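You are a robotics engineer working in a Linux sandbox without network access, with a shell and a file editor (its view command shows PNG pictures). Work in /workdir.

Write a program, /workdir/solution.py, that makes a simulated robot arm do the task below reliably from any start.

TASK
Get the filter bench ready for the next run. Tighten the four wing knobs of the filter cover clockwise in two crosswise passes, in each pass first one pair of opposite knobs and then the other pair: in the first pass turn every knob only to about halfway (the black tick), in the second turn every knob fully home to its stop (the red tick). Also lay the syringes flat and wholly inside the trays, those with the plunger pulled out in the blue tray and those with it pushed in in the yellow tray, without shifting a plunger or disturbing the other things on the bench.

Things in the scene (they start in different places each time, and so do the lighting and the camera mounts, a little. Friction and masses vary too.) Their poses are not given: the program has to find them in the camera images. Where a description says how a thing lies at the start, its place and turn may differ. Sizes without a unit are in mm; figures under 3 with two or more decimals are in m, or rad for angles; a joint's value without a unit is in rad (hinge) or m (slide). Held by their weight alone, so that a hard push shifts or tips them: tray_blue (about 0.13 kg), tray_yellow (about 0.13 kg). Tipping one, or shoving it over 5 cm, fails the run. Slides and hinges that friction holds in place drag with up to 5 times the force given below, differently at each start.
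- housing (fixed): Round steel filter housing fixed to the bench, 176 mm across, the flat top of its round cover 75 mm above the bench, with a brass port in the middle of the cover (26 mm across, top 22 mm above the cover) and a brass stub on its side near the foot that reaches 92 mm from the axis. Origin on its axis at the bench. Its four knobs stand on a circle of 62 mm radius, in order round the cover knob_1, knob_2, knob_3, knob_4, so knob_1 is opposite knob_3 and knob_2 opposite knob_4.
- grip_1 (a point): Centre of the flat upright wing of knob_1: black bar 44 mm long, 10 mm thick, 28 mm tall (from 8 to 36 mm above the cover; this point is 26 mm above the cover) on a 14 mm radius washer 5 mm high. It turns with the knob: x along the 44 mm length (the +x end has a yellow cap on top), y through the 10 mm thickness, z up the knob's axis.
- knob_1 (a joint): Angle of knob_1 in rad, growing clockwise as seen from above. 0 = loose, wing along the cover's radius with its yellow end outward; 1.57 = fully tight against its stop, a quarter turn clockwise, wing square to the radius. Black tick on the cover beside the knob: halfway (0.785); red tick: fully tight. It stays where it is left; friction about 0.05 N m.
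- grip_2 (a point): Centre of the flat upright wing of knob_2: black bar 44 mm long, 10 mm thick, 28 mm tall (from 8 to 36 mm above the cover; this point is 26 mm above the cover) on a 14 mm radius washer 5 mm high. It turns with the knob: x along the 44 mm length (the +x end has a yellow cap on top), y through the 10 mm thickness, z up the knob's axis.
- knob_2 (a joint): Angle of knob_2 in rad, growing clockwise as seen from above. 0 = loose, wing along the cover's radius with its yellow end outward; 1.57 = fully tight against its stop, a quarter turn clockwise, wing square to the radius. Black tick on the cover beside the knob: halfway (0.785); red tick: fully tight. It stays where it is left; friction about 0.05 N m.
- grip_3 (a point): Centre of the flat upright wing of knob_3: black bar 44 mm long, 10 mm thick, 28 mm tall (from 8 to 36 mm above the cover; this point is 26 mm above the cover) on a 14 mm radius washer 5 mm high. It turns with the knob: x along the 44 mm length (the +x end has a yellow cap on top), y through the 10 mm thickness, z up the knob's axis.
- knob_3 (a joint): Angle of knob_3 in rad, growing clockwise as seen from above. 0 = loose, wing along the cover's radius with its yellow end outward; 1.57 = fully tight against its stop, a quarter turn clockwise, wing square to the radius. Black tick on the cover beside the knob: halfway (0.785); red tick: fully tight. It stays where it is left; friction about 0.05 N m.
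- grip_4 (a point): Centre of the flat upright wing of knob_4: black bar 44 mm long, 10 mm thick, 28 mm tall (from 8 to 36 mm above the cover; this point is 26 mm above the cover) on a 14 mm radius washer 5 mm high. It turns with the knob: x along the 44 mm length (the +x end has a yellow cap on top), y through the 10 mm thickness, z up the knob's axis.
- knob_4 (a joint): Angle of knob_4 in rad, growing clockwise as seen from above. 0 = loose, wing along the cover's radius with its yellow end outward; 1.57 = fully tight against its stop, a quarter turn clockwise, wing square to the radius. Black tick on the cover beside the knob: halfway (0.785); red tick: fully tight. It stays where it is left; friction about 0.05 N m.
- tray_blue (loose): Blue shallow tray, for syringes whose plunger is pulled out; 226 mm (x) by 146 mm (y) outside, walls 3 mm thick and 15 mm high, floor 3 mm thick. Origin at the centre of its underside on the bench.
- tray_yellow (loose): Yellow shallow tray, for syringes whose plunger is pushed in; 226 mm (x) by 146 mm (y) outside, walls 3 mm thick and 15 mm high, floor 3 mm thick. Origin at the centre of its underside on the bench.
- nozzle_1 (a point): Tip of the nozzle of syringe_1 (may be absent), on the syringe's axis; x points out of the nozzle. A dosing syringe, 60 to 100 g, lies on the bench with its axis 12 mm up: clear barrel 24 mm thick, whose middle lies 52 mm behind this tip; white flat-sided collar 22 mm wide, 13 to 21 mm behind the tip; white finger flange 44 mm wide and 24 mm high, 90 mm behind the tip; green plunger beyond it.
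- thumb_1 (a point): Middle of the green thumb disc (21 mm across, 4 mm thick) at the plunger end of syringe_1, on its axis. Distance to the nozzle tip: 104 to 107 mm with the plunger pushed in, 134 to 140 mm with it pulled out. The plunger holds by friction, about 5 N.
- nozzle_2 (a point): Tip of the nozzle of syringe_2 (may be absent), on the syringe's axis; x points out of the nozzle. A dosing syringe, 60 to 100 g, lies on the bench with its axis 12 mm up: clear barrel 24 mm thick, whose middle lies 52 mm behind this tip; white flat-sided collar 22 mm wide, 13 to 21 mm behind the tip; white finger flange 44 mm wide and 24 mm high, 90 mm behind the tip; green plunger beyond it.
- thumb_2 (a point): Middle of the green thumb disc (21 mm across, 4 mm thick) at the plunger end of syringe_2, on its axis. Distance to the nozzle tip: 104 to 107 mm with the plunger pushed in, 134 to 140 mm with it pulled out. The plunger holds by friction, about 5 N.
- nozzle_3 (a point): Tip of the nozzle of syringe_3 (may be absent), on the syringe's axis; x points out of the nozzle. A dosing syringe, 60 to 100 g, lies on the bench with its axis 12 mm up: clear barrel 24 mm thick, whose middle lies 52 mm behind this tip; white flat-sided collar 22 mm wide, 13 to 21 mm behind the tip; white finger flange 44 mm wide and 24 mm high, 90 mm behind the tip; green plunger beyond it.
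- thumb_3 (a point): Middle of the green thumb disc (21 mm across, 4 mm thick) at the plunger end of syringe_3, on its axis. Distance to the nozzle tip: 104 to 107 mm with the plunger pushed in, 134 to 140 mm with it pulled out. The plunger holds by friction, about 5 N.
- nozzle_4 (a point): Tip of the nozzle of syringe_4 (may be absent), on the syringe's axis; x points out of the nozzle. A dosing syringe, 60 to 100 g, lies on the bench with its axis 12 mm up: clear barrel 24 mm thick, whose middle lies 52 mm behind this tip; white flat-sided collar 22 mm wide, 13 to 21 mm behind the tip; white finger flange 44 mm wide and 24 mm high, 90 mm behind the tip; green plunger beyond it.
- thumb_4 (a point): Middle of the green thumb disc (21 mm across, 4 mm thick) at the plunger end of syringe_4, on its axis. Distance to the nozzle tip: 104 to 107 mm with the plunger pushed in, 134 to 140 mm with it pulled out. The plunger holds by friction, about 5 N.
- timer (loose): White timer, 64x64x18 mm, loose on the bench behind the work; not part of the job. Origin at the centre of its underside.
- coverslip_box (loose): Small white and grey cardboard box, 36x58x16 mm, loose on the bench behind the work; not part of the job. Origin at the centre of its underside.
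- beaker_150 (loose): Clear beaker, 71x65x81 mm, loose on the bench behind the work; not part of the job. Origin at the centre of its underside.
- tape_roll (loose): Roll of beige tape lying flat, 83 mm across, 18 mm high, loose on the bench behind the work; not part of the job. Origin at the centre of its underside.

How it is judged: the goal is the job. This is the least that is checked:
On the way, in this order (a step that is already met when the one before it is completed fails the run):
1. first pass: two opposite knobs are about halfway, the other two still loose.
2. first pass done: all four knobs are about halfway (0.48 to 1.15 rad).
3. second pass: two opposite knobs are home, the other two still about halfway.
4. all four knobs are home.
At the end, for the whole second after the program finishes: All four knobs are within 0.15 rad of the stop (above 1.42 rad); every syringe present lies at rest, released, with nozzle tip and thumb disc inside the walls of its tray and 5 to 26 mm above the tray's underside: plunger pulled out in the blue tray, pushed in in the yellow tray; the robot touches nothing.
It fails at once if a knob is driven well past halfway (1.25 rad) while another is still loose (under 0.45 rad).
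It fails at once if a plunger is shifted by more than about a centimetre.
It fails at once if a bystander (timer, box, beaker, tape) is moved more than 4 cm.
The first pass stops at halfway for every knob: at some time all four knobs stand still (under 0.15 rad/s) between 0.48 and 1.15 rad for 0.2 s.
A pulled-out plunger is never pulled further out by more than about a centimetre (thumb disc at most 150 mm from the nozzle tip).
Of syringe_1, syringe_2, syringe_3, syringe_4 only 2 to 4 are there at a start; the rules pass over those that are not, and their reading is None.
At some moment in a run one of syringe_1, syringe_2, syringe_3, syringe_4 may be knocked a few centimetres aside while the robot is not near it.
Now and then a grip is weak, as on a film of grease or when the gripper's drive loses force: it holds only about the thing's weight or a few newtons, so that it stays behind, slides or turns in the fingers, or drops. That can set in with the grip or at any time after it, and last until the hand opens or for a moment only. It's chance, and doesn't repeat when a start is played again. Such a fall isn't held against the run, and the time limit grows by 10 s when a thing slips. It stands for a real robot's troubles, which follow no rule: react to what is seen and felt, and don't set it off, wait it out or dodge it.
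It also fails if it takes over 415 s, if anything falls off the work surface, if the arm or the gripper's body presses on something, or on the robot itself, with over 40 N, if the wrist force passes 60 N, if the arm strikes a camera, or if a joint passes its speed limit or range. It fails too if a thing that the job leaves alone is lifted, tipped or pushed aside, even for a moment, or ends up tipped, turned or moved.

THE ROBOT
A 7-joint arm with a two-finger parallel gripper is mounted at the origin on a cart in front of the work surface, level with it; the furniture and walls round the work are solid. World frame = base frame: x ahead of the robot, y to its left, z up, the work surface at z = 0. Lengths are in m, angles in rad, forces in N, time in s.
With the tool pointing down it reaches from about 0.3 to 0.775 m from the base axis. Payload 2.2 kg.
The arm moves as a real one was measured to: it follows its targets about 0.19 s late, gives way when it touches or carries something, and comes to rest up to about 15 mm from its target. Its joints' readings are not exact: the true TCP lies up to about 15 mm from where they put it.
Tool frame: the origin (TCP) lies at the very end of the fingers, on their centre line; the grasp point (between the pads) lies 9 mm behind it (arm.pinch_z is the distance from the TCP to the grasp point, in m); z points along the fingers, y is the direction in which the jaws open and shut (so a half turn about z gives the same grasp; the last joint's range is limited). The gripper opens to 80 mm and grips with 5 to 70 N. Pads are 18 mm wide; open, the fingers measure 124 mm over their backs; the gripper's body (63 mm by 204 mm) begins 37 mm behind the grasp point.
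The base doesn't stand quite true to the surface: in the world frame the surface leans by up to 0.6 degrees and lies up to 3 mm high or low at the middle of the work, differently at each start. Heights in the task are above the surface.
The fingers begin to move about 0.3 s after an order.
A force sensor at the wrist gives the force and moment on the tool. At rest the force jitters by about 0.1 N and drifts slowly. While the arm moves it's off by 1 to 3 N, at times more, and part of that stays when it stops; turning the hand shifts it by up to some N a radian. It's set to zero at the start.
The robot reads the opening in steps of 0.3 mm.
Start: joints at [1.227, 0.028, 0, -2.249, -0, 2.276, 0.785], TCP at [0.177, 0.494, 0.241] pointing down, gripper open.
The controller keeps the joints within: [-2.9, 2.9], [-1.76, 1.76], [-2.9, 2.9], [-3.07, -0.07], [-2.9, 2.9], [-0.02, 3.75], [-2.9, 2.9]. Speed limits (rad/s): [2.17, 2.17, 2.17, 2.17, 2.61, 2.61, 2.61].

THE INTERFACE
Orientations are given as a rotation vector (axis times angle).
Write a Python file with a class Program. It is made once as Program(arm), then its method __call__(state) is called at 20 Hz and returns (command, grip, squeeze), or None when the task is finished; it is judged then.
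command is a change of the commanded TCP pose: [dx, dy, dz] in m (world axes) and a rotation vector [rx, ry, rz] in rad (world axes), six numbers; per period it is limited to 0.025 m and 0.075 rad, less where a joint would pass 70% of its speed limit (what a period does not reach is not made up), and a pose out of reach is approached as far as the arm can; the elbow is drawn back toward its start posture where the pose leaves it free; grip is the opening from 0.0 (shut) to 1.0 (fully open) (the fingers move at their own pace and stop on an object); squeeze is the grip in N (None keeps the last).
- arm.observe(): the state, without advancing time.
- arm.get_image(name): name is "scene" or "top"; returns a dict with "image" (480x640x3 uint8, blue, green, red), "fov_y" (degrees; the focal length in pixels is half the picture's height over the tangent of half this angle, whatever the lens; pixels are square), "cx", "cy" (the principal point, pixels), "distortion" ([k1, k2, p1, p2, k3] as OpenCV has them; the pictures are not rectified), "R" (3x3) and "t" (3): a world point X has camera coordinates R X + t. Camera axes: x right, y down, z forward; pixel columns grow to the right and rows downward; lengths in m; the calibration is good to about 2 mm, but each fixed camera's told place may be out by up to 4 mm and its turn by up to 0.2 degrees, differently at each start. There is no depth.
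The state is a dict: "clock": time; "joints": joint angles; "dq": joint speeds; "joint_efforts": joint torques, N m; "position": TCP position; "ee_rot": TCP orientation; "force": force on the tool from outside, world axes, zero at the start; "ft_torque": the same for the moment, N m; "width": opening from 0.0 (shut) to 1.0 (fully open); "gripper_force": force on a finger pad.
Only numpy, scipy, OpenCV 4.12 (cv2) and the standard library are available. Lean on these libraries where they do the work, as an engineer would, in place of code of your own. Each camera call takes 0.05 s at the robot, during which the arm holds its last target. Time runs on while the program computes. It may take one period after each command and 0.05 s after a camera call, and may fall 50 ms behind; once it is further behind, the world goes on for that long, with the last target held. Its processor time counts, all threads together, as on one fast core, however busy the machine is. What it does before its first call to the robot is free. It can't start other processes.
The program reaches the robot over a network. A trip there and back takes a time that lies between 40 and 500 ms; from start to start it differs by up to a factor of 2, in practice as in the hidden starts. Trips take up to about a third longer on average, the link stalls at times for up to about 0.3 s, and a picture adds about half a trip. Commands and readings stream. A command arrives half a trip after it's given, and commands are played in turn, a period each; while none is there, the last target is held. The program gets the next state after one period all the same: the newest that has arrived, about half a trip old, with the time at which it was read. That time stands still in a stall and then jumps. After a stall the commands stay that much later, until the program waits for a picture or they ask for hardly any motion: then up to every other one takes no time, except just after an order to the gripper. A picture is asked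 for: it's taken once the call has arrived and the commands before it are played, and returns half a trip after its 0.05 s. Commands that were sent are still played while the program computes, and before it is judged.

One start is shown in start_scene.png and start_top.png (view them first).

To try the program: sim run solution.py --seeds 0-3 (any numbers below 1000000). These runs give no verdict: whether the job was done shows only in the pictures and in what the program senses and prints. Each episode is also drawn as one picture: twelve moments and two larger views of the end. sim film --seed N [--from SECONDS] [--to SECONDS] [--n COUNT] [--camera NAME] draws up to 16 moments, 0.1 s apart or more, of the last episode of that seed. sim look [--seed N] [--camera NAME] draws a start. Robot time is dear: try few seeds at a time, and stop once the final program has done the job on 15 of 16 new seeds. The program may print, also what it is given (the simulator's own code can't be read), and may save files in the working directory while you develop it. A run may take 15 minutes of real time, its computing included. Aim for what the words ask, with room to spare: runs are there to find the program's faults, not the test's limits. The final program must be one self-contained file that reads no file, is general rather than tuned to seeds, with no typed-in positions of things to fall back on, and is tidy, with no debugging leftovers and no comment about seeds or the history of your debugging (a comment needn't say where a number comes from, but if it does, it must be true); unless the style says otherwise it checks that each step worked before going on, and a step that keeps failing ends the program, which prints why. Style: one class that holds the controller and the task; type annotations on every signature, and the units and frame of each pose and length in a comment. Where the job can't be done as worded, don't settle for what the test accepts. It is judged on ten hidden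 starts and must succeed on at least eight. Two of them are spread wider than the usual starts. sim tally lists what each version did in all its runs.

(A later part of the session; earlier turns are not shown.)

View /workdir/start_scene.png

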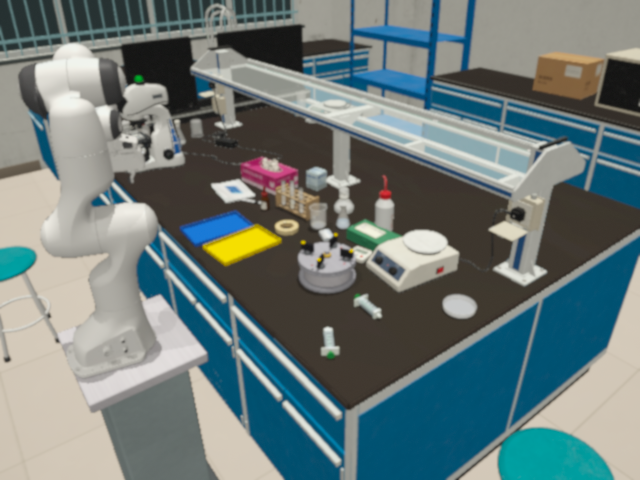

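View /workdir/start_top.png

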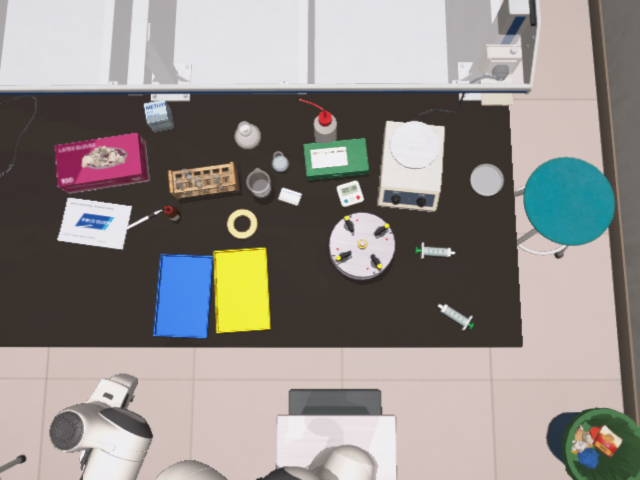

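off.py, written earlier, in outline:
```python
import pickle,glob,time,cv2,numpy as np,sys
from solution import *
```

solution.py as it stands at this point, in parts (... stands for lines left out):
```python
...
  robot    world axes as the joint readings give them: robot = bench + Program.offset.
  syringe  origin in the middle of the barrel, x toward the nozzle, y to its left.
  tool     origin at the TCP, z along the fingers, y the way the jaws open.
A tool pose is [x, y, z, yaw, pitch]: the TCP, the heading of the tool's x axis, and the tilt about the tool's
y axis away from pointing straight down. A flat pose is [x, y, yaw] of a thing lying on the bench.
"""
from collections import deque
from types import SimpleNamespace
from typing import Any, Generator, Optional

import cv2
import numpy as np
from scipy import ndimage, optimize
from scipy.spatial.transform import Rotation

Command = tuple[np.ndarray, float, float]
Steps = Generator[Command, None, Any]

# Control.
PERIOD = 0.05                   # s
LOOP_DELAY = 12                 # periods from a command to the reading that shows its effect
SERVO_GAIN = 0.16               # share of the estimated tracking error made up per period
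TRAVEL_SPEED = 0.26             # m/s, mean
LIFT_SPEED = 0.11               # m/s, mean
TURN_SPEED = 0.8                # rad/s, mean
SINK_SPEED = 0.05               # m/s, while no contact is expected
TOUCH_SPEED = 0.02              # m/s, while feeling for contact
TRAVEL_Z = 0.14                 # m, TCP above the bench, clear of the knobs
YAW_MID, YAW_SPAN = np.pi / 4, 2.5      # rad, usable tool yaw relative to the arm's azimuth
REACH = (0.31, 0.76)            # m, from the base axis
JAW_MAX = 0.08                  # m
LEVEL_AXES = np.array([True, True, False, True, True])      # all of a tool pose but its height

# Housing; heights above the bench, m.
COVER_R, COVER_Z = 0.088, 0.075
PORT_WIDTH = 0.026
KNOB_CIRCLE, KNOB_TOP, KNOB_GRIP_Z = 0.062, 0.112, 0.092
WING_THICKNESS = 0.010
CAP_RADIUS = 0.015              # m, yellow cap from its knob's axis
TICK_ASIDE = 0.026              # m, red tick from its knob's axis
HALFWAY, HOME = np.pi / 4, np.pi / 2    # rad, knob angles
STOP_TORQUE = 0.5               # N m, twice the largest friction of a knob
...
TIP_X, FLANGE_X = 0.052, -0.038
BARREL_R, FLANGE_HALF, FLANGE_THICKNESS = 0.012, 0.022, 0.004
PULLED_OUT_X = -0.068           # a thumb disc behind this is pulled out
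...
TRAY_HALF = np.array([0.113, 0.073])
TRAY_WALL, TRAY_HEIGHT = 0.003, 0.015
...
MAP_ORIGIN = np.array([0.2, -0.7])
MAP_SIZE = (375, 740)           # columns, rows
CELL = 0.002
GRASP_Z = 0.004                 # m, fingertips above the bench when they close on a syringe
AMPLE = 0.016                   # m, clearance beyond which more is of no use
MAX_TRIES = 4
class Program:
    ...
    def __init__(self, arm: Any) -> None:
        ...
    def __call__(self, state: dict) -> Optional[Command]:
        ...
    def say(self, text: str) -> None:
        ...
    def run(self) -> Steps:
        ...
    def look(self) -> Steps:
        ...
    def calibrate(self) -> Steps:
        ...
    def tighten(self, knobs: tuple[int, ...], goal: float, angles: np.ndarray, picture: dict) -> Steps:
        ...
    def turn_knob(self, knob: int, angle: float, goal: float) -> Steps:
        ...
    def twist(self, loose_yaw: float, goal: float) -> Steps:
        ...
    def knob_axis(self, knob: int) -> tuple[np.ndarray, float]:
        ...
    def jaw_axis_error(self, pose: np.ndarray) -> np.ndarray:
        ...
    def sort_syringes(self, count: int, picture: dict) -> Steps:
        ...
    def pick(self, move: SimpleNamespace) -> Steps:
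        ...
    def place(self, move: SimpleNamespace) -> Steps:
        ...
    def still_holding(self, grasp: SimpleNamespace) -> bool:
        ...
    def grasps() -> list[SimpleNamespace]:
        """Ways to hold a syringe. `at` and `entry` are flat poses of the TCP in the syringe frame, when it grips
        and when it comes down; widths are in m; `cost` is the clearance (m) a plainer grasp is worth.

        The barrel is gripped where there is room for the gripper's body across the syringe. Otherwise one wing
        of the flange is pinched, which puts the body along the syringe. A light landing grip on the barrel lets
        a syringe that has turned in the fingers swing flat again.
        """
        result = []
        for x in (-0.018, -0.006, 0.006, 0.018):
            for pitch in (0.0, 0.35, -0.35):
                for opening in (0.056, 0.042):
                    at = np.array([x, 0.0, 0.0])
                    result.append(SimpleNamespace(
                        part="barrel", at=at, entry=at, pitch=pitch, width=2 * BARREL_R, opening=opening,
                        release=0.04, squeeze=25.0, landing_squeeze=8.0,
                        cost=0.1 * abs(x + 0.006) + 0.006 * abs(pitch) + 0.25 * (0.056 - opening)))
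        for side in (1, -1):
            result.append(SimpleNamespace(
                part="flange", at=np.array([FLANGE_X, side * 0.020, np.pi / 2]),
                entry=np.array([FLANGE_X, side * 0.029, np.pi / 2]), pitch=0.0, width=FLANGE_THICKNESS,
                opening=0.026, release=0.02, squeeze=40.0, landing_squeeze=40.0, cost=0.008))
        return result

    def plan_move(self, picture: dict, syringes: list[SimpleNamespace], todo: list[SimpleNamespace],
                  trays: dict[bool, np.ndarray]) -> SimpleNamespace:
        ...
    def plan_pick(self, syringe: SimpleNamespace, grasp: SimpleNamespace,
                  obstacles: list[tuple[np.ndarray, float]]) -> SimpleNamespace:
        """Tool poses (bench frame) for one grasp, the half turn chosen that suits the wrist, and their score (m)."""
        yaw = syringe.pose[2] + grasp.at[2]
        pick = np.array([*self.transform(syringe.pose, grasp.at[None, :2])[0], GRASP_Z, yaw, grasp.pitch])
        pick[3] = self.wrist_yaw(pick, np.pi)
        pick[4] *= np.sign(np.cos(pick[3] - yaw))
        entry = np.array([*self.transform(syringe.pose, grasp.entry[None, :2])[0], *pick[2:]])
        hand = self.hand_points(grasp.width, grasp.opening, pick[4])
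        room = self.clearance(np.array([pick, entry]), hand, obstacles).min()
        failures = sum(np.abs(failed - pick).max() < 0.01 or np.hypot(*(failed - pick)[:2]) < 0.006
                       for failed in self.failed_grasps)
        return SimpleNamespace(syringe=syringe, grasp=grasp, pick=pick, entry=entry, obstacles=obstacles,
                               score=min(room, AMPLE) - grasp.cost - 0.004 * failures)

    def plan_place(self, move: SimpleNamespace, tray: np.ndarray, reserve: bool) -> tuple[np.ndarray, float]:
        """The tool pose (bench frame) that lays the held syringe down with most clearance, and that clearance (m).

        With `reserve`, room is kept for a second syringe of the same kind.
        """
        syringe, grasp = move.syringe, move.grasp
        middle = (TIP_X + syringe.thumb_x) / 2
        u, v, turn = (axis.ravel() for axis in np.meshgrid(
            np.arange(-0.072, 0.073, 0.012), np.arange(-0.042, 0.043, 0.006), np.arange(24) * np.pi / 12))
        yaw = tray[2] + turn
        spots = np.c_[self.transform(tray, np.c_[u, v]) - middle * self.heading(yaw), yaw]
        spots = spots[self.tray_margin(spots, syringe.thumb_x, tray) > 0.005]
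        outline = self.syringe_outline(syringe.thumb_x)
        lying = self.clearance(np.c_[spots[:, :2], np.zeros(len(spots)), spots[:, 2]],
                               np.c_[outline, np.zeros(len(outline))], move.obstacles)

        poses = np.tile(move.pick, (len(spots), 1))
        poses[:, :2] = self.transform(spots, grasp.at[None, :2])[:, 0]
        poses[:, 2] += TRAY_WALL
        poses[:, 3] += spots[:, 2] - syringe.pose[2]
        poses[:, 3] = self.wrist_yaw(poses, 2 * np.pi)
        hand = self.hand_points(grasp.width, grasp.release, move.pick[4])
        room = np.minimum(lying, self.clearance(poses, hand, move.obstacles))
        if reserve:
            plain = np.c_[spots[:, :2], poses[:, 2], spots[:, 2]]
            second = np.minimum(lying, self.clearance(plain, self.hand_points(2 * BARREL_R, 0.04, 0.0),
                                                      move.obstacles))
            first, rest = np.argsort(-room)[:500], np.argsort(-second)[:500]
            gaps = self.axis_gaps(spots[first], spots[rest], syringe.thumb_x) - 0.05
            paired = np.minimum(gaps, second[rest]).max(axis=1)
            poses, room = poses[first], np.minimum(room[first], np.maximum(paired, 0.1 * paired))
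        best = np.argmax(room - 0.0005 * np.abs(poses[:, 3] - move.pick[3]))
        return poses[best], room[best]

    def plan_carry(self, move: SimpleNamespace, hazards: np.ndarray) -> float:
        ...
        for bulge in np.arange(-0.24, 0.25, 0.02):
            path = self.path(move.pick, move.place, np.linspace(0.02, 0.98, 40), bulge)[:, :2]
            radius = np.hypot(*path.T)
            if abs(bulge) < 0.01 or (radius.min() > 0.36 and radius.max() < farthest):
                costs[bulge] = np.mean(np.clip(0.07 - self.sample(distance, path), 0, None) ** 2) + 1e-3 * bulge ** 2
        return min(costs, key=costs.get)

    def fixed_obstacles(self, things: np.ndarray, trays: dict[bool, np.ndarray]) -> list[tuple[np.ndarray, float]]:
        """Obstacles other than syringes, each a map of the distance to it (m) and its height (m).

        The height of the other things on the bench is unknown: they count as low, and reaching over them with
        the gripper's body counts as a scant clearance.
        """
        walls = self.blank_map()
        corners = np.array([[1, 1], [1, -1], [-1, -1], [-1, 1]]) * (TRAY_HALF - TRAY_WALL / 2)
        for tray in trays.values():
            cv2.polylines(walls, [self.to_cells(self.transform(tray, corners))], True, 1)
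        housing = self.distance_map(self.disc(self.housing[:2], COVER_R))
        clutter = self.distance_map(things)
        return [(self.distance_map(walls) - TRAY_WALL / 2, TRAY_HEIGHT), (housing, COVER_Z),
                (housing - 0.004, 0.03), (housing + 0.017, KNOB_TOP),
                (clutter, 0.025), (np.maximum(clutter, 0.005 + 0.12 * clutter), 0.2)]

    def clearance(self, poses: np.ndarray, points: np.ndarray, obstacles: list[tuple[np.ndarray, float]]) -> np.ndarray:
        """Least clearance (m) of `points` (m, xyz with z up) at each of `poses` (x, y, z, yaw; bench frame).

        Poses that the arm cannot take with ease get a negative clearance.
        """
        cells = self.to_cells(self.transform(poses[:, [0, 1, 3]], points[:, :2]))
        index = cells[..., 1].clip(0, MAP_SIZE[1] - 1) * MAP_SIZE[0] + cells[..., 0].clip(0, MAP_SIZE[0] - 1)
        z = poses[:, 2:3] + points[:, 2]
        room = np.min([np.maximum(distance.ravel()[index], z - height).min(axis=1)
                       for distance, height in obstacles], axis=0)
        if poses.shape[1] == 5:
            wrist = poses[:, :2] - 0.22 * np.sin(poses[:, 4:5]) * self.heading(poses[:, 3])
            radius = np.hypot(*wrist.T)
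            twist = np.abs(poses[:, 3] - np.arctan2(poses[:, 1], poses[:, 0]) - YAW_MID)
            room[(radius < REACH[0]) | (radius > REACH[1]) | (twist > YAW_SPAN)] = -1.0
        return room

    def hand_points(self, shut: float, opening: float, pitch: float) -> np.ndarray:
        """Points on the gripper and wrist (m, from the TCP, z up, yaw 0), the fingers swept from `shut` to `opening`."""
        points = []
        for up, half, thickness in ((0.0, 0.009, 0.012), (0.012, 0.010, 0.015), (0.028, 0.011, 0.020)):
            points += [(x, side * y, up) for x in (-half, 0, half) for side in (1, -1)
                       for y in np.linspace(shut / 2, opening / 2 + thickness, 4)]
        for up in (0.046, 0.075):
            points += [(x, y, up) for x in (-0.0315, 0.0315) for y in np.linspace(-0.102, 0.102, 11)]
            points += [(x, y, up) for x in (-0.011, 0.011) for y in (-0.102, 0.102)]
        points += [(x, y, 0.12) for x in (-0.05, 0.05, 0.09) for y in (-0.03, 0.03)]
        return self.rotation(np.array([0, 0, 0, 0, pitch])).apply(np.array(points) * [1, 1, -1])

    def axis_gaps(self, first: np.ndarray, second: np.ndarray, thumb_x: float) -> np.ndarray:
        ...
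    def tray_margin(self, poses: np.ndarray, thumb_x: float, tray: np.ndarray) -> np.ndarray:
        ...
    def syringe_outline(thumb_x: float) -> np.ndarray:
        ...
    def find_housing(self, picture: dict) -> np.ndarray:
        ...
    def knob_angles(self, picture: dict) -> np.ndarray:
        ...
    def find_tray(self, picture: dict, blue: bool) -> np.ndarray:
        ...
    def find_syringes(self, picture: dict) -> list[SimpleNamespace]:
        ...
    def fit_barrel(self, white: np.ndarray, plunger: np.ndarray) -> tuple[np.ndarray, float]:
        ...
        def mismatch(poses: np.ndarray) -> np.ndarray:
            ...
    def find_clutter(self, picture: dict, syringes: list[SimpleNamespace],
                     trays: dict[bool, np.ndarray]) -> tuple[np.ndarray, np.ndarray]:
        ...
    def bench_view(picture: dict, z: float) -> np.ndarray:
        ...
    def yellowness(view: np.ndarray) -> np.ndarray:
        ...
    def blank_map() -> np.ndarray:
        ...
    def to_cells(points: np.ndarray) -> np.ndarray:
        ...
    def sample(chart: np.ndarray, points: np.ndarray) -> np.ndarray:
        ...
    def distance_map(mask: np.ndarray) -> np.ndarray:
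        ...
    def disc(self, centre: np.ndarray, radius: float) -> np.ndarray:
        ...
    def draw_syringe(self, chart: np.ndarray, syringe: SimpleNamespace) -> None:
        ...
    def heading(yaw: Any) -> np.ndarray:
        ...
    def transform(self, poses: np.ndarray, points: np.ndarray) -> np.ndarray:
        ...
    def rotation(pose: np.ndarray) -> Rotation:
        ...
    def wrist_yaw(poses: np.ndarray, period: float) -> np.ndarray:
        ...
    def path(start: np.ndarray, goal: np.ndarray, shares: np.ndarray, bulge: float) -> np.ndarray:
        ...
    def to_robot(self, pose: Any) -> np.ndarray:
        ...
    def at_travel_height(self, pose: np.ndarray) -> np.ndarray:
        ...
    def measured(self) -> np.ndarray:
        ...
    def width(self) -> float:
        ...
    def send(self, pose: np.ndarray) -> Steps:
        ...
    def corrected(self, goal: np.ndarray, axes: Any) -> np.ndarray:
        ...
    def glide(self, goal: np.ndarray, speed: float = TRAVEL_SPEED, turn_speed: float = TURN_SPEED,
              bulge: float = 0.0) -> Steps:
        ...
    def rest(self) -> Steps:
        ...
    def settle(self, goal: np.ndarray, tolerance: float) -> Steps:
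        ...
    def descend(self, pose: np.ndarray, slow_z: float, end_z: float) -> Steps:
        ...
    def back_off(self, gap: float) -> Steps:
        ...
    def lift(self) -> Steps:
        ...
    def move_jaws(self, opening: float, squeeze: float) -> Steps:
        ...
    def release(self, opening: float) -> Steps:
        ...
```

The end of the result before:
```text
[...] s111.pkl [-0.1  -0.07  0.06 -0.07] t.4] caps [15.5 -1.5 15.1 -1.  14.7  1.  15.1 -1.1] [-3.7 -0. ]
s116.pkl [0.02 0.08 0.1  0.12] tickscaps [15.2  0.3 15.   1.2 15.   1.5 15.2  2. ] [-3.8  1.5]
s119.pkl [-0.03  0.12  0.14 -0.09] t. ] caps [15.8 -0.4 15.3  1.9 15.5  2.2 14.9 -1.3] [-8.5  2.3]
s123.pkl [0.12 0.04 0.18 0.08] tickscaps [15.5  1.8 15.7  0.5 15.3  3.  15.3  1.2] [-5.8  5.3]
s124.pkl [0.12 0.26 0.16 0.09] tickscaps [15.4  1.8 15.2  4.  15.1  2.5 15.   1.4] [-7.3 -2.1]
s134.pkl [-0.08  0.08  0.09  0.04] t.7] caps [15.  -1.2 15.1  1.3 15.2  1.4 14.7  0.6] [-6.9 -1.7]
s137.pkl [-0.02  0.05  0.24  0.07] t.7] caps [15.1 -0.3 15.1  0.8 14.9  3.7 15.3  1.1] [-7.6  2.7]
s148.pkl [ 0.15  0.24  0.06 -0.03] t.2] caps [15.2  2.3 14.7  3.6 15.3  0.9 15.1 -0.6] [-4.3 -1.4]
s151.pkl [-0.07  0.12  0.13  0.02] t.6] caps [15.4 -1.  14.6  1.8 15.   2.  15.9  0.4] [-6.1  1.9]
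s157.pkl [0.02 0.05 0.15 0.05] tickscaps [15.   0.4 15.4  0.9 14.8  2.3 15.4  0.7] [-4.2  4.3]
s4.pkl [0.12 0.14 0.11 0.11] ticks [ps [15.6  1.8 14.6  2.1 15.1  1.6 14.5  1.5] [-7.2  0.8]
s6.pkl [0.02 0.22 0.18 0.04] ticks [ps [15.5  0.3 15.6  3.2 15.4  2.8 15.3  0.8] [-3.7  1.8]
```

```bash
cd /workdir; python3 - <<'E'
s=open('solution.py').read()
def R(a,b,n=1):
    global s
    assert s.count(a)>=1,a
    s=s.replace(a,b)
R("Steps = Generator[Command, None, Any]\n","Steps = Generator[Command, None, Any]\nObstacle = tuple[np.ndarray, Any]       # map of the distance to it (m), and its height (m; a number or a map)\n")
R("list[tuple[np.ndarray, float]]","list[Obstacle]")
R('''        """Obstacles other than syringes, each a map of the distance to it (m) and its height (m).

        The height of the other things on the bench is unknown: they count as low, and reaching over them with
        the gripper's body counts as a scant clearance.
''','''        """All obstacles but the syringes.

        The height of the other things on the bench is not seen. Small ones count as low, bulky ones as rising
        from their edge, and reaching over any of them counts as a scant clearance at best.
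''')
R('''        clutter = self.distance_map(things)
''','''        clutter = self.distance_map(things)
        bulky = self.distance_map(cv2.morphologyEx(things, cv2.MORPH_OPEN, np.ones((45, 45), np.uint8)))
        rising = 0.035 + np.clip(-clutter, 0, 0.075) * (bulky < 0.03)
''')
R("(clutter, 0.025), (np.maximum(clutter, 0.005 + 0.12 * clutter), 0.2)]","(clutter, rising), (np.maximum(clutter, 0.007 + 0.02 * clutter), 0.2)]")
R('''        room = np.min([np.maximum(distance.ravel()[index], z - height).min(axis=1)
                       for distance, height in obstacles], axis=0)
''','''        room = np.full(len(poses), np.inf)
        for distance, height in obstacles:
            above = z - (height if np.isscalar(height) else height.ravel()[index])
            room = np.minimum(room, np.maximum(distance.ravel()[index], above).min(axis=1))
''')
R("score=min(room, AMPLE) - grasp.cost - 0.004 * failures)","score=min(room, AMPLE - grasp.cost) - 0.2 * grasp.cost - 0.004 * failures)")
R("syringe.thumb_x) - 0.05","syringe.thumb_x) - 0.042")
open('solution.py','w').write(s)
E
cat > stat.py.txt <<'E'
E
rm stat.py.txt; cat > st.py <<'E'
from off import *
ref=pickle.load(open('data/s137.pkl','rb'))['top']
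f=240/np.tan(np.radians(ref['fov_y'])/2);K=np.array([[f,0,ref['cx']],[0,f,ref['cy']],[0,0,1]])
sift=cv2.SIFT_create();k0,d0=sift.detectAndCompute(ref['image'],None)
def calib(im):
    k,d=sift.detectAndCompute(im,None);m=[a for a,b in cv2.BFMatcher().knnMatch(d0,d,2) if a.distance<.75*b.distance]
    H,_=cv2.estimateAffinePartial2D(np.array([k0[a.queryIdx].pt for a in m]),np.array([k[a.trainIdx].pt for a in m]),ransacReprojThreshold=6)
    th=np.arctan2(H[1,0],H[0,0]);c=H@[326,237,1]-[326,237]
    Q=Rotation.from_rotvec([-c[1]/f,c[0]/f,th]).as_matrix()
    return dict(ref,image=im,R=Q@ref['R'],t=Q@ref['t'])
out=[]
for s in range(100,160):
    pic=calib(cv2.imread(f'looks/{s}.png'));P=Program(None)
    try:
        P.housing=P.find_housing(pic);a=P.knob_angles(pic);sy=P.find_syringes(pic);tr={b:P.find_tray(pic,b) for b in(True,False)}
        cl=P.find_clutter(pic,sy,tr);P.find_clutter=lambda *a:cl
        cur=[SimpleNamespace(**vars(s)) for s in sy];todo=list(cur);mv=[];txt=''
        while todo:
            m=P.plan_move(pic,cur,todo,tr);q=m.syringe
            yaw=q.pose[2]+m.place[3]-m.pick[3];q.new=np.r_[m.place[:2]-P.transform(np.array([0,0,yaw]),m.grasp.at[None,:2])[0],yaw];q.pose=q.new
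            todo=[x for x in todo if x is not q];mv.append(m)
            txt+=' %s%s %.0f/%.0f'%(m.grasp.part[0],'p' if m.grasp.pitch else '',m.score*1e3,1e3*P.tray_margin(q.pose,q.thumb_x,tr[q.pulled]))
        print(s,len(sy),'%.2f'%min(x.match for x in sy),a.round(2),txt)
        if min(m.score for m in mv)<.003: out.append(cv2.putText(draw(P,pic,sy,tr,mv).copy(),str(s),(5,20),0,.7,(0,0,255))[100:700,100:])
    except RuntimeError as e: print(s,'ERR',e)
out+=[out[0]*0]*(-len(out)%4)
cv2.imwrite('m.png',np.vstack([np.hstack(out[i:i+4]) for i in range(0,len(out),4)]))
E
python3 st.py
```

View /workdir/m.png

```text
100 3 0.95 [-0.05  0.19  0.1  -0.08]  b 16/38 b 16/22 f 6/24
101 2 0.96 [ 0.06  0.19  0.26 -0.01]  b 16/38 b 16/32
102 2 0.94 [ 0.17  0.18  0.   -0.13]  b 16/38 b 16/32
103 2 0.97 [-0.01  0.12  0.12  0.02]  b 16/25 b 16/32
104 4 0.92 [0.08 0.05 0.21 0.05]  b 16/16 b 16/23 b 16/16 f 6/12
105 4 0.97 [0.1  0.12 0.1  0.05]  b 16/17 b 16/17 b 16/23 f 6/21
106 2 0.94 [0.11 0.11 0.07 0.14]  b 16/24 b 16/31
107 3 0.96 [-0.03  0.12  0.14 -0.03]  b 16/38 b 16/23 b 16/15
108 3 0.94 [-0.06  0.04  0.16 -0.08]  b 16/30 b 15/17 bp 12/13
109 3 0.95 [ 0.    0.03  0.06 -0.04]  b 16/22 b 16/16 bp 6/26
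110 2 0.91 [-0.12  0.17  0.24 -0.  ]  b 16/37 b 16/32
111 4 0.92 [-0.06  0.01  0.15 -0.05]  b 16/16 b 16/23 b 15/17 b 16/16
112 4 0.96 [0.12 0.15 0.15 0.08]  b 16/17 b 16/22 b 15/20 bp 11/17
113 3 0.96 [-0.08  0.04  0.26 -0.04]  b 15/13 b 16/29 b 14/16
114 3 0.97 [-0.03 -0.01  0.1  -0.08]  b 16/17 b 15/17 b 16/39
115 4 0.96 [-0.03  0.05  0.12 -0.05]  b 16/17 b 16/17 b 16/17 b 15/17
116 2 0.96 [-0.    0.1   0.16  0.14]  b 16/38 f 6/39
117 4 0.95 [-0.13  0.02  0.26 -0.05]  b 16/17 b 16/20 b 16/16 f 5/15
118 2 0.97 [-0.05  0.02  0.22  0.  ]  b 16/22 f 6/23
119 3 0.93 [-0.09  0.1   0.19 -0.09]  b 16/12 f 6/12 bp 6/24
120 2 0.96 [ 0.05  0.05  0.14 -0.12]  b 16/22 b 16/16
121 4 0.94 [-0.04  0.16  0.09  0.12]  b 16/12 b 16/23 b 15/14 f 6/21
122 2 0.94 [0.02 0.16 0.16 0.03]  b 16/25 b 16/32
123 4 0.95 [0.11 0.05 0.19 0.05]  b 16/23 b 15/12 bp 13/20 bp 11/11
124 2 0.96 [0.05 0.23 0.2  0.05]  b 16/36 b 16/30
125 2 0.96 [ 0.07  0.26  0.28 -0.02]  b 16/37 b 15/23
126 3 0.96 [-0.02  0.21  0.15  0.09]  b 16/17 b 16/31 bp 12/13
127 4 0.95 [-0.12  0.15  0.15  0.11]  b 16/12 b 14/11 b 16/22 b 16/17
128 2 0.93 [0.1  0.13 0.14 0.06]  b 16/11 b 15/11
129 3 0.95 [ 0.01  0.07  0.24 -0.01]  b 16/39 b 16/23 bp 13/21
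130 2 0.95 [0.08 0.19 0.18 0.03]  b 16/41 f 6/30
131 3 0.96 [ 0.05  0.19  0.13 -0.12]  b 16/29 b 16/21 b 14/21
132 2 0.94 [0.05 0.09 0.18 0.03]  b 16/25 b 16/31
133 3 0.96 [0.05 0.05 0.26 0.05]  b 16/38 b 16/21 f 5/14
134 4 0.96 [-0.09  0.11  0.22  0.09]  b 16/11 b 16/20 f 6/13 f 6/24
135 2 0.94 [ 0.05  0.14  0.15 -0.09]  b 16/12 b 15/17
136 3 0.97 [ 0.    0.02  0.05 -0.  ]  b 16/22 b 16/38 b 16/16
137 4 0.96 [-0.02  0.06  0.25  0.07]  b 16/16 b 16/23 f 6/23 f -5/17
138 4 0.94 [-0.05  0.1   0.19 -0.02]  b 16/16 b 16/17 b 16/23 f 6/17
139 2 0.94 [ 0.02  0.03  0.11 -0.12]  b 16/36 b 16/32
140 3 0.92 [0.09 0.08 0.11 0.04]  b 16/35 b 16/22 f 6/22
141 2 0.94 [0.08 0.21 0.1  0.06]  b 15/42 bp 12/25
142 4 0.96 [-0.09  0.03  0.06  0.  ]  b 16/17 b 16/22 b 14/16 b 16/17
143 2 0.95 [0.06 0.18 0.09 0.05]  b 16/42 f 5/39
144 2 0.96 [ 0.15  0.1   0.07 -0.01]  b 16/32 b 15/37
145 3 0.97 [0.06 0.07 0.03 0.03]  b 16/21 b 15/31 b 16/16
146 2 0.93 [ 0.11 -0.03  0.03  0.05]  b 16/39 b 16/31
147 4 0.97 [-0.05  0.11  0.28 -0.08]  b 16/16 b 16/17 b 16/22 b 16/16
148 2 0.94 [ 0.09  0.19  0.04 -0.06]  bp 9/24 f 4/42
149 4 0.94 [-0.1   0.08  0.2  -0.09]  b 16/15 b 16/18 b 16/23 b 16/18
150 2 0.98 [0.08 0.08 0.18 0.12]  b 16/36 b 16/31
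151 4 0.88 [-0.08  0.11  0.09 -0.01]  b 14/11 b 16/23 f 6/17 f 1/13
152 3 0.96 [0.06 0.18 0.1  0.01]  b 16/29 b 16/21 b 15/21
153 2 0.95 [0.04 0.04 0.1  0.1 ]  b 16/21 b 16/16
154 4 0.91 [-0.1   0.11  0.03 -0.05]  b 16/17 b 15/17 b 16/21 f 6/21
155 4 0.96 [-0.04  0.12  0.17  0.07]  b 16/17 b 16/20 b 16/15 bp 10/17
156 2 0.94 [-0.07  0.16  0.26  0.05]  b 16/32 bp 13/24
157 4 0.92 [0.05 0.09 0.14 0.02]  b 16/17 b 15/17 b 13/23 b 7/17
158 4 0.95 [0.12 0.14 0.15 0.06]  b 16/11 b 16/17 b 16/21 bp 10/12
159 4 0.96 [-0.04  0.03  0.05  0.01]  b 16/21 b 16/19 b 11/12 b 14/11
```

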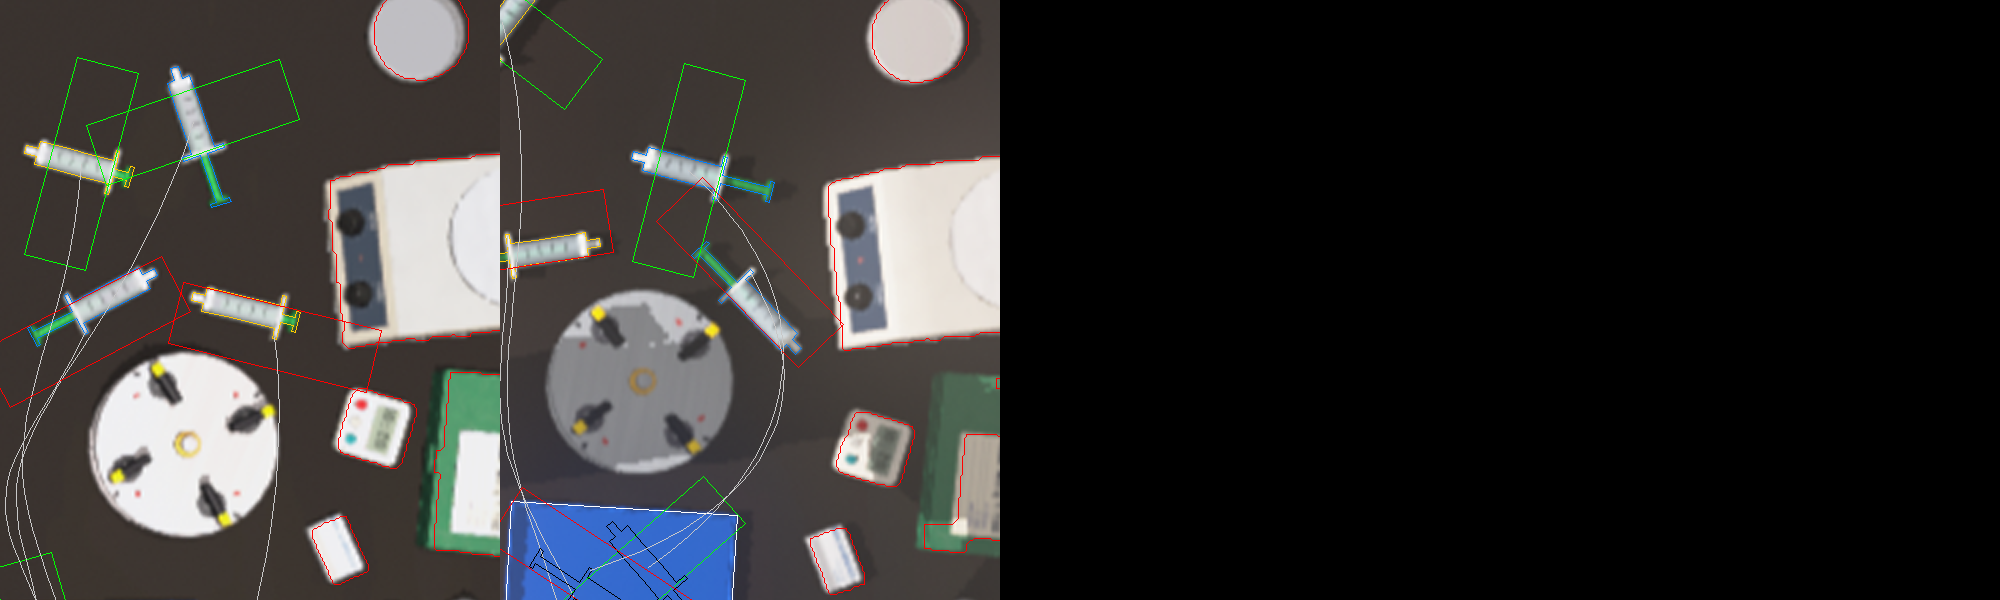

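```bash
cd /workdir; python3 - <<'E'
s=open('solution.py').read()
def R(a,b):
    global s
    assert s.count(a)==1,a
    s=s.replace(a,b)
R('''        for x in (-0.018, -0.006, 0.006, 0.018):
            for pitch in (0.0, 0.35, -0.35):
                for opening in (0.056, 0.042):
                    at = np.array([x, 0.0, 0.0])
                    result.append(SimpleNamespace(
                        part="barrel", at=at, entry=at, pitch=pitch, width=2 * BARREL_R, opening=opening,
                        release=0.04, squeeze=25.0, landing_squeeze=8.0,
                        cost=0.1 * abs(x + 0.006) + 0.006 * abs(pitch) + 0.25 * (0.056 - opening)))
''','''        for x, pitch, opening in product((-0.018, -0.012, -0.006, 0.006, 0.018), (0.0, 0.3, -0.3, 0.55, -0.55),
                                         (0.056, 0.042)):
            finger_edge = x - 0.0105 / np.cos(pitch) - 0.016 * max(np.tan(pitch), 0)
            if finger_edge > FLANGE_X + 0.008:
                at = np.array([x, 0.0, 0.0])
                result.append(SimpleNamespace(
                    part="barrel", at=at, entry=at, pitch=pitch, width=2 * BARREL_R, opening=opening,
                    release=0.04, squeeze=25.0, landing_squeeze=8.0,
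                    cost=0.1 * abs(x + 0.006) + 0.009 * abs(pitch) + 0.25 * (0.056 - opening)))
''')
R("from types import","from itertools import product\nfrom types import")
R('''        pick = np.array([*self.transform(syringe.pose, grasp.at[None, :2])[0], GRASP_Z, yaw, grasp.pitch])
''','''        height = GRASP_Z + PAD_HALF * abs(np.sin(grasp.pitch))
        pick = np.array([*self.transform(syringe.pose, grasp.at[None, :2])[0], height, yaw, grasp.pitch])
''')
R("JAW_MAX = 0.08                  # m\n","JAW_MAX = 0.08                  # m\nPAD_HALF = 0.009                # m, half the width of a finger pad\n")
R("((0.0, 0.009, 0.012),","((0.0, PAD_HALF, 0.012),")
open('solution.py','w').write(s)
E
cat > tail.py <<'E'


import pickle as _pk
Base=Program
class Program(Base):
    def __init__(s,arm):
        s.L=[];s.pics=[];s.mv=None
        class A:
            def get_image(_,n):
                p=arm.get_image(n);s.pics.append((s.state['clock'],p));return p
        super().__init__(A())
    def __call__(s,st):
        try: r=super().__call__(st)
        except Exception:
            import traceback;print(traceback.format_exc());r=None
        s.L.append((s.target.copy(),s.opening,st))
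        if r is None:
            f='/workdir/data/r%d.pkl'%int(abs(s.pics[0][1]['t'][1])*1e6);_pk.dump((s.L,s.pics),open(f,'wb'));print(f)
            i=int(np.argmax([np.linalg.norm(l[2]['force']) for l in s.L]));print('peak at',s.L[i][2]['clock'],s.L[i][2]['force'].round(1))
        return r
    def mm(s,v): return np.round(np.array(v)*1e3,1)
    def jaw_axis_error(s,pose):
        e=super().jaw_axis_error(pose)
        if V: s.say(f'   jaw err {s.mm(e)} w {s.mm(s.width())} F {s.state["force"].round(1)} z {s.mm(s.measured()[2]-s.offset[2])}')
        return e
    def descend(s,pose,a,b):
        t=s.state['clock'];r=yield from super().descend(pose,a,b)
        if V: s.say(f'   descend {r} err {s.mm(s.measured()-pose)} z {s.mm(s.measured()[2]-s.offset[2])} F {s.state["force"].round(1)} dt {s.state["clock"]-t:.1f}')
        return r
    def twist(s,ly,g):
        yield from super().twist(ly,g)
        if V: s.say(f'   twist ang {ly-s.measured()[3]:.3f} cmd {ly-s.target[3]:.3f} Mz {s.state["ft_torque"][2]:.2f} F {s.state["force"].round(1)} w {s.mm(s.width())}')
    def move_jaws(s,o,q):
        p=s.measured();w=yield from super().move_jaws(o,q)
        if V and s.mv is not None and o==0: s.say(f'   closed w {s.mm(w)} err {s.mm(p-s.to_robot(s.mv.pick))}')
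        return w
    def plan_move(s,*a):
        m=s.mv=super().plan_move(*a);q=m.syringe
        yaw=q.pose[2]+m.place[3]-m.pick[3];s.want=np.r_[m.place[:2]-s.transform(np.array([0,0,yaw]),m.grasp.at[None,:2])[0],yaw]
        s.say(f'   plan {m.grasp.at.round(3)} pitch {m.grasp.pitch} open {m.grasp.opening} score {s.mm(m.score)} to {m.place.round(3)}');return m
    def find_syringes(s,p):
        r=super().find_syringes(p);t={b:s.find_tray(p,b) for b in(True,False)}
        txt=' '.join(f'[{x.match:.2f} L{(TIP_X-x.thumb_x)*1e3:.0f} m{s.tray_margin(x.pose,x.thumb_x,t[x.pulled])*1e3:.0f}]' for x in r)
        if not hasattr(s,'t0'): s.t0=t
        txt+=' trays moved '+str([s.mm(np.hypot(*(t[b]-s.t0[b])[:2])).item() for b in t])
        if s.mv is not None and r:
            x=min(r,key=lambda x:np.hypot(*(x.pose-s.want)[:2]));d=x.pose-s.want;d[2]=(d[2]+np.pi)%(2*np.pi)-np.pi;txt+=f' placed off {s.mm(d)}'
        s.say('   '+txt);return r
V=True
E
cat > go.sh <<'E'
cat solution.py tail.py > dev.py; [ -n "$Q" ] && echo "V=False" >> dev.py; sim run dev.py --seeds $1
E
python3 st.py | grep -E '^(137|151|148|119)'; bash go.sh 104
```

```text
119 3 0.93 [-0.09  0.1   0.19 -0.09]  b 16/12 bp 7/20 f 6/12
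137 4 0.96 [-0.02  0.06  0.25  0.07]  b 16/16 b 16/23 f 6/23 f -5/17
148 2 0.94 [ 0.09  0.19  0.04 -0.06]  bp 9/30 f 4/42
151 4 0.88 [-0.08  0.11  0.09 -0.01]  b 14/11 b 16/23 f 6/17 f 1/13
seed 104: ran (335.14 s, 3.51 s of it while the program computed)
  peaks (forces smoothed over 0.04 s; joint_speed as a share of its limit): {'wrist_N': 12.54, 'joint_speed': 0.62}
  printed:
    [  0.0 s]    [0.94 L142 m-523] [0.95 L140 m-307] [0.95 L109 m-787] [0.93 L107 m-892] trays moved [0.0, 0.0]
    [  0.0 s] housing at [ 0.553 -0.004  0.553], knobs at [0.1  0.05 0.19 0.06], 4 syringes
    [  9.4 s]    descend True err [  0.   -0.1 -60.4  -1.   -1.2] z 79.6 F [-4. -0.  6.] dt 3.4
    [ 11.9 s]    jaw err [10.5 -2.5] w 25.1 F [ 1.5 -0.2 -1.4] z 77.6
    [ 21.1 s]    descend True err [ -0.7  -0.2 -65.2  -0.9   0.7] z 74.8 F [-1.8 -0.   4.9] dt 4.2
    [ 25.0 s]    jaw err [-0.8 -3.3] w 25.1 F [-0.5 -1.6 -0.6] z 78.1
    [ 27.4 s] robot minus camera: [ 9.8 -5.8  4.4] mm
    [ 32.2 s]    descend False err [  0.4  -1.  -44.9   4.   -6.6] z 95.1 F [-0.2 -0.1  0.1] dt 3.1
    [ 33.4 s]    jaw err [ 0.3 -0.7] w 9.8 F [-0.9  0.   0.7] z 94.8
    [ 35.4 s]    twist ang 0.754 cmd 0.785 Mz 0.19 F [-4.  -0.4  1.1] w 9.8
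    [ 42.0 s]    descend False err [ -2.7   0.7 -44.2   0.7   0. ] z 95.8 F [-0.1  0.  -0.2] dt 2.6
    [ 43.3 s]    jaw err [-0.1  0.2] w 9.8 F [-2.4  1.6  2.1] z 94.9
    [ 45.1 s]    twist ang 0.752 cmd 0.785 Mz 0.15 F [-3.1  2.7  1.3] w 9.8
    [ 52.5 s] knobs at [0.79 0.05 0.75 0.05]
    [ 60.9 s]    descend False err [  0.5  -0.1 -42.2  -1.4  -0.7] z 97.8 F [ 0.2  0.2 -0. ] dt 3.0
    [ 62.3 s]    jaw err [-0.7 -0.4] w 9.8 F [-3.   0.1  2.8] z 94.4
    [ 64.3 s]    twist ang 0.760 cmd 0.785 Mz 0.09 F [-0.6  0.8 -0.4] w 9.8
    [ 70.9 s]    descend False err [ -3.3  -0.6 -44.1   1.8  -2.5] z 95.9 F [-0.   0.1  0.2] dt 2.5
    [ 72.2 s]    jaw err [0.7 0.4] w 9.8 F [-5.2  0.4  5.8] z 95.0
    [ 74.3 s]    twist ang 0.752 cmd 0.785 Mz 0.21 F [-4.8  1.   3.1] w 9.8
    [ 81.6 s] knobs at [0.79 0.82 0.75 0.71]
    [ 89.9 s]    descend False err [  0.4  -0.1 -44.8  -0.1  -0.5] z 95.2 F [-0.5 -0.4 -0.1] dt 2.5
    [ 91.2 s]    jaw err [-0.1 -0.5] w 9.8 F [-3.2 -0.3  4.6] z 94.5
    [ 94.5 s]    twist ang 1.584 cmd 1.671 Mz 0.60 F [-3.8 -0.6  4.7] w 9.8
    [101.4 s]    descend False err [ -3.6  -0.1 -44.4   0.5   0.2] z 95.6 F [-0.3 -0.3 -0.2] dt 2.7
    [102.7 s]    jaw err [0.1 0.3] w 9.8 F [-1.7  0.   1.9] z 94.7
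    [106.1 s]    twist ang 1.575 cmd 1.666 Mz 0.56 F [-0.4  0.6  0.8] w 9.8
    [113.8 s] knobs at [1.64 0.82 1.52 0.71]
    [122.6 s]    descend False err [ -0.2  -0.1 -44.8  -0.   -1.2] z 95.2 F [ 0.   0.2 -0.2] dt 3.0
    [123.9 s]    jaw err [-0.1  0. ] w 9.8 F [-5.4  0.6  3.8] z 95.0
    [127.4 s]    twist ang 1.606 cmd 1.691 Mz 0.56 F [-2.8 -0.   2.8] w 10.1
    [134.2 s]    descend False err [ -3.   -0.8 -44.9   3.2  -4.4] z 95.1 F [-0.   0.   0.1] dt 2.6
    [135.4 s]    jaw err [ 0. -0.] w 9.8 F [-5.2 -0.4  5.7] z 95.0
    [138.7 s]    twist ang 1.551 cmd 1.636 Mz 0.38 F [-7.6 -0.3  6.3] w 9.8
    [145.9 s] knobs at [1.64 1.64 1.52 1.55]
    [145.9 s]    [0.95 L142 m-536] [0.95 L140 m-305] [0.95 L109 m-787] [0.93 L107 m-892] trays moved [0.9, 0.0]
    [145.9 s]    plan [-0.006  0.     0.   ] pitch 0.0 open 0.056 score 16.0 to [ 0.564  0.486  0.007 -0.785 -0.   ]
    [145.9 s] 4 to go; taking the one at [ 0.513 -0.429] by its barrel
    [160.2 s]    descend True err [ 0.4 -0.4 -5.1 -2.   1.1] z -1.1 F [-2.1  1.4  3.7] dt 5.8
    [162.6 s]    closed w 23.6 err [ 3.1 -2.4 -2.5 -5.4  7.8]
    [164.5 s] the syringe has slipped out of the fingers
    [171.5 s]    [0.95 L142 m-538] [0.95 L140 m-307] [0.95 L109 m-787] [0.94 L107 m-888] trays moved [0.0, 0.0] placed off [   10.5  -649.1 -2572.6]
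    [171.5 s]    plan [-0.006  0.     0.   ] pitch 0.0 open 0.056 score 16.0 to [ 0.564  0.486  0.007 -0.785 -0.   ]
    [171.5 s] 4 to go; taking the one at [ 0.524 -0.425] by its barrel
    [185.2 s]    descend True err [ 0.4 -0.4 -5.  -1.7  1.2] z -1.0 F [-2.2  1.3  4.5] dt 5.5
    [187.5 s]    closed w 23.6 err [ 3.1 -2.3 -2.5 -5.1  7.7]
    [189.4 s] the syringe has slipped out of the fingers
    [196.5 s]    [0.95 L142 m-538] [0.95 L140 m-307] [0.95 L109 m-787] [0.93 L107 m-884] trays moved [0.0, 0.0] placed off [   10.5  -649.1 -2572.6]
    [196.5 s]    plan [-0.006  0.     0.   ] pitch 0.0 open 0.056 score 16.0 to [ 0.563  0.479  0.007  0.785 -0.   ]
    [196.5 s] 4 to go; taking the one at [ 0.449 -0.328] by its barrel
    [209.2 s]    descend True err [ 0.3 -0.3 -5.4 -0.2 -1. ] z -1.4 F [-2.5  1.5  4.4] dt 5.1
    [213.0 s]    closed w 23.4 err [ 3.2 -2.5 -2.8 -0.3 -0.9]
    [224.8 s]    descend True err [ 0.9  0.8  3.1 -0.1  2.1] z 10.1 F [-0.7 -0.8  3.1] dt 4.2
    [231.8 s]    [0.95 L142 m-538] [0.95 L140 m-307] [0.93 L107 m-884] [0.94 L106 m21] trays moved [0.0, 0.0] placed off [ -0.7  -2.7 -17. ]
    [231.8 s]    plan [-0.006  0.     0.   ] pitch 0.0 open 0.056 score 16.0 to [ 0.48   0.492  0.007  0.785 -0.   ]
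    [231.8 s] 3 to go; taking the one at [ 0.535 -0.421] by its barrel
    [244.9 s]    descend True err [ 0.4 -0.4 -5.  -1.4  1.1] z -1.0 F [-2.4  1.7  3.6] dt 5.4
    [247.2 s]    closed w 23.4 err [ 3.  -2.2 -2.5 -4.9  7.4]
    [259.3 s]    descend True err [ 0.5  0.5  2.2 -0.   0.8] z 9.2 F [-1.6 -1.2  4.5] dt 4.2
    [264.7 s]    [0.95 L142 m-536] [0.95 L140 m-305] [0.94 L106 m21] [0.94 L105 m18] trays moved [0.9, 0.0] placed off [-3.1 -6.  -3.7]
    [264.7 s]    plan [0.006 0.    0.   ] pitch 0.0 open 0.056 score 14.6 to [ 0.45   0.18   0.007 -0.274 -0.   ]
    [264.7 s] 2 to go; taking the one at [ 0.629 -0.368] by its barrel
    [276.9 s]    descend True err [ 0.7 -0.4 -4.6 -0.  -0.4] z -0.6 F [-2.3  1.5  4.2] dt 5.2
    [279.2 s]    closed w 23.4 err [ 2.9 -1.7 -2.1 -0.1 -0.3]
    [290.8 s]    descend True err [ 0.9  0.6 -0.6 -3.4  3.7] z 6.4 F [-1.  -0.5  2.6] dt 4.4
    [298.7 s]    [0.95 L140 m-305] [0.93 L139 m13] [0.94 L106 m21] [0.94 L105 m18] trays moved [0.9, 0.0] placed off [ -3.4  -1.6 -16.4]
    [298.7 s]    plan [-0.038 -0.02   1.571] pitch 0.0 open 0.026 score 6.4 to [0.498 0.213 0.007 1.296 0.   ]
    [298.7 s] 1 to go; taking the one at [ 0.529 -0.17 ] by its flange
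    [310.0 s]    descend True err [ 0.1 -0.2 -5.4  0.1 -1.1] z -1.4 F [-7.2  2.8 14.5] dt 4.8
    [315.8 s]    closed w 3.5 err [-0.5 -0.8 -2.5 -0.8  2.3]
    [326.7 s]    descend True err [ 1.7  1.  -0.8  0.5  5.2] z 6.2 F [-1.2 -0.2  4.1] dt 4.7
    [332.8 s]    [0.93 L139 m13] [0.94 L137 m12] [0.94 L106 m21] [0.94 L105 m18] trays moved [0.9, 0.0] placed off [  3.4  -1.  -16. ]
    [332.8 s] done: all knobs are home and all syringes lie in their trays
    /workdir/data/r614070.pkl
    peak at 71.9833 [-7.4 -4.6 15.1]
seed 104 drawn, picture: /workdir/pics/film_19_104.png
1 run
```

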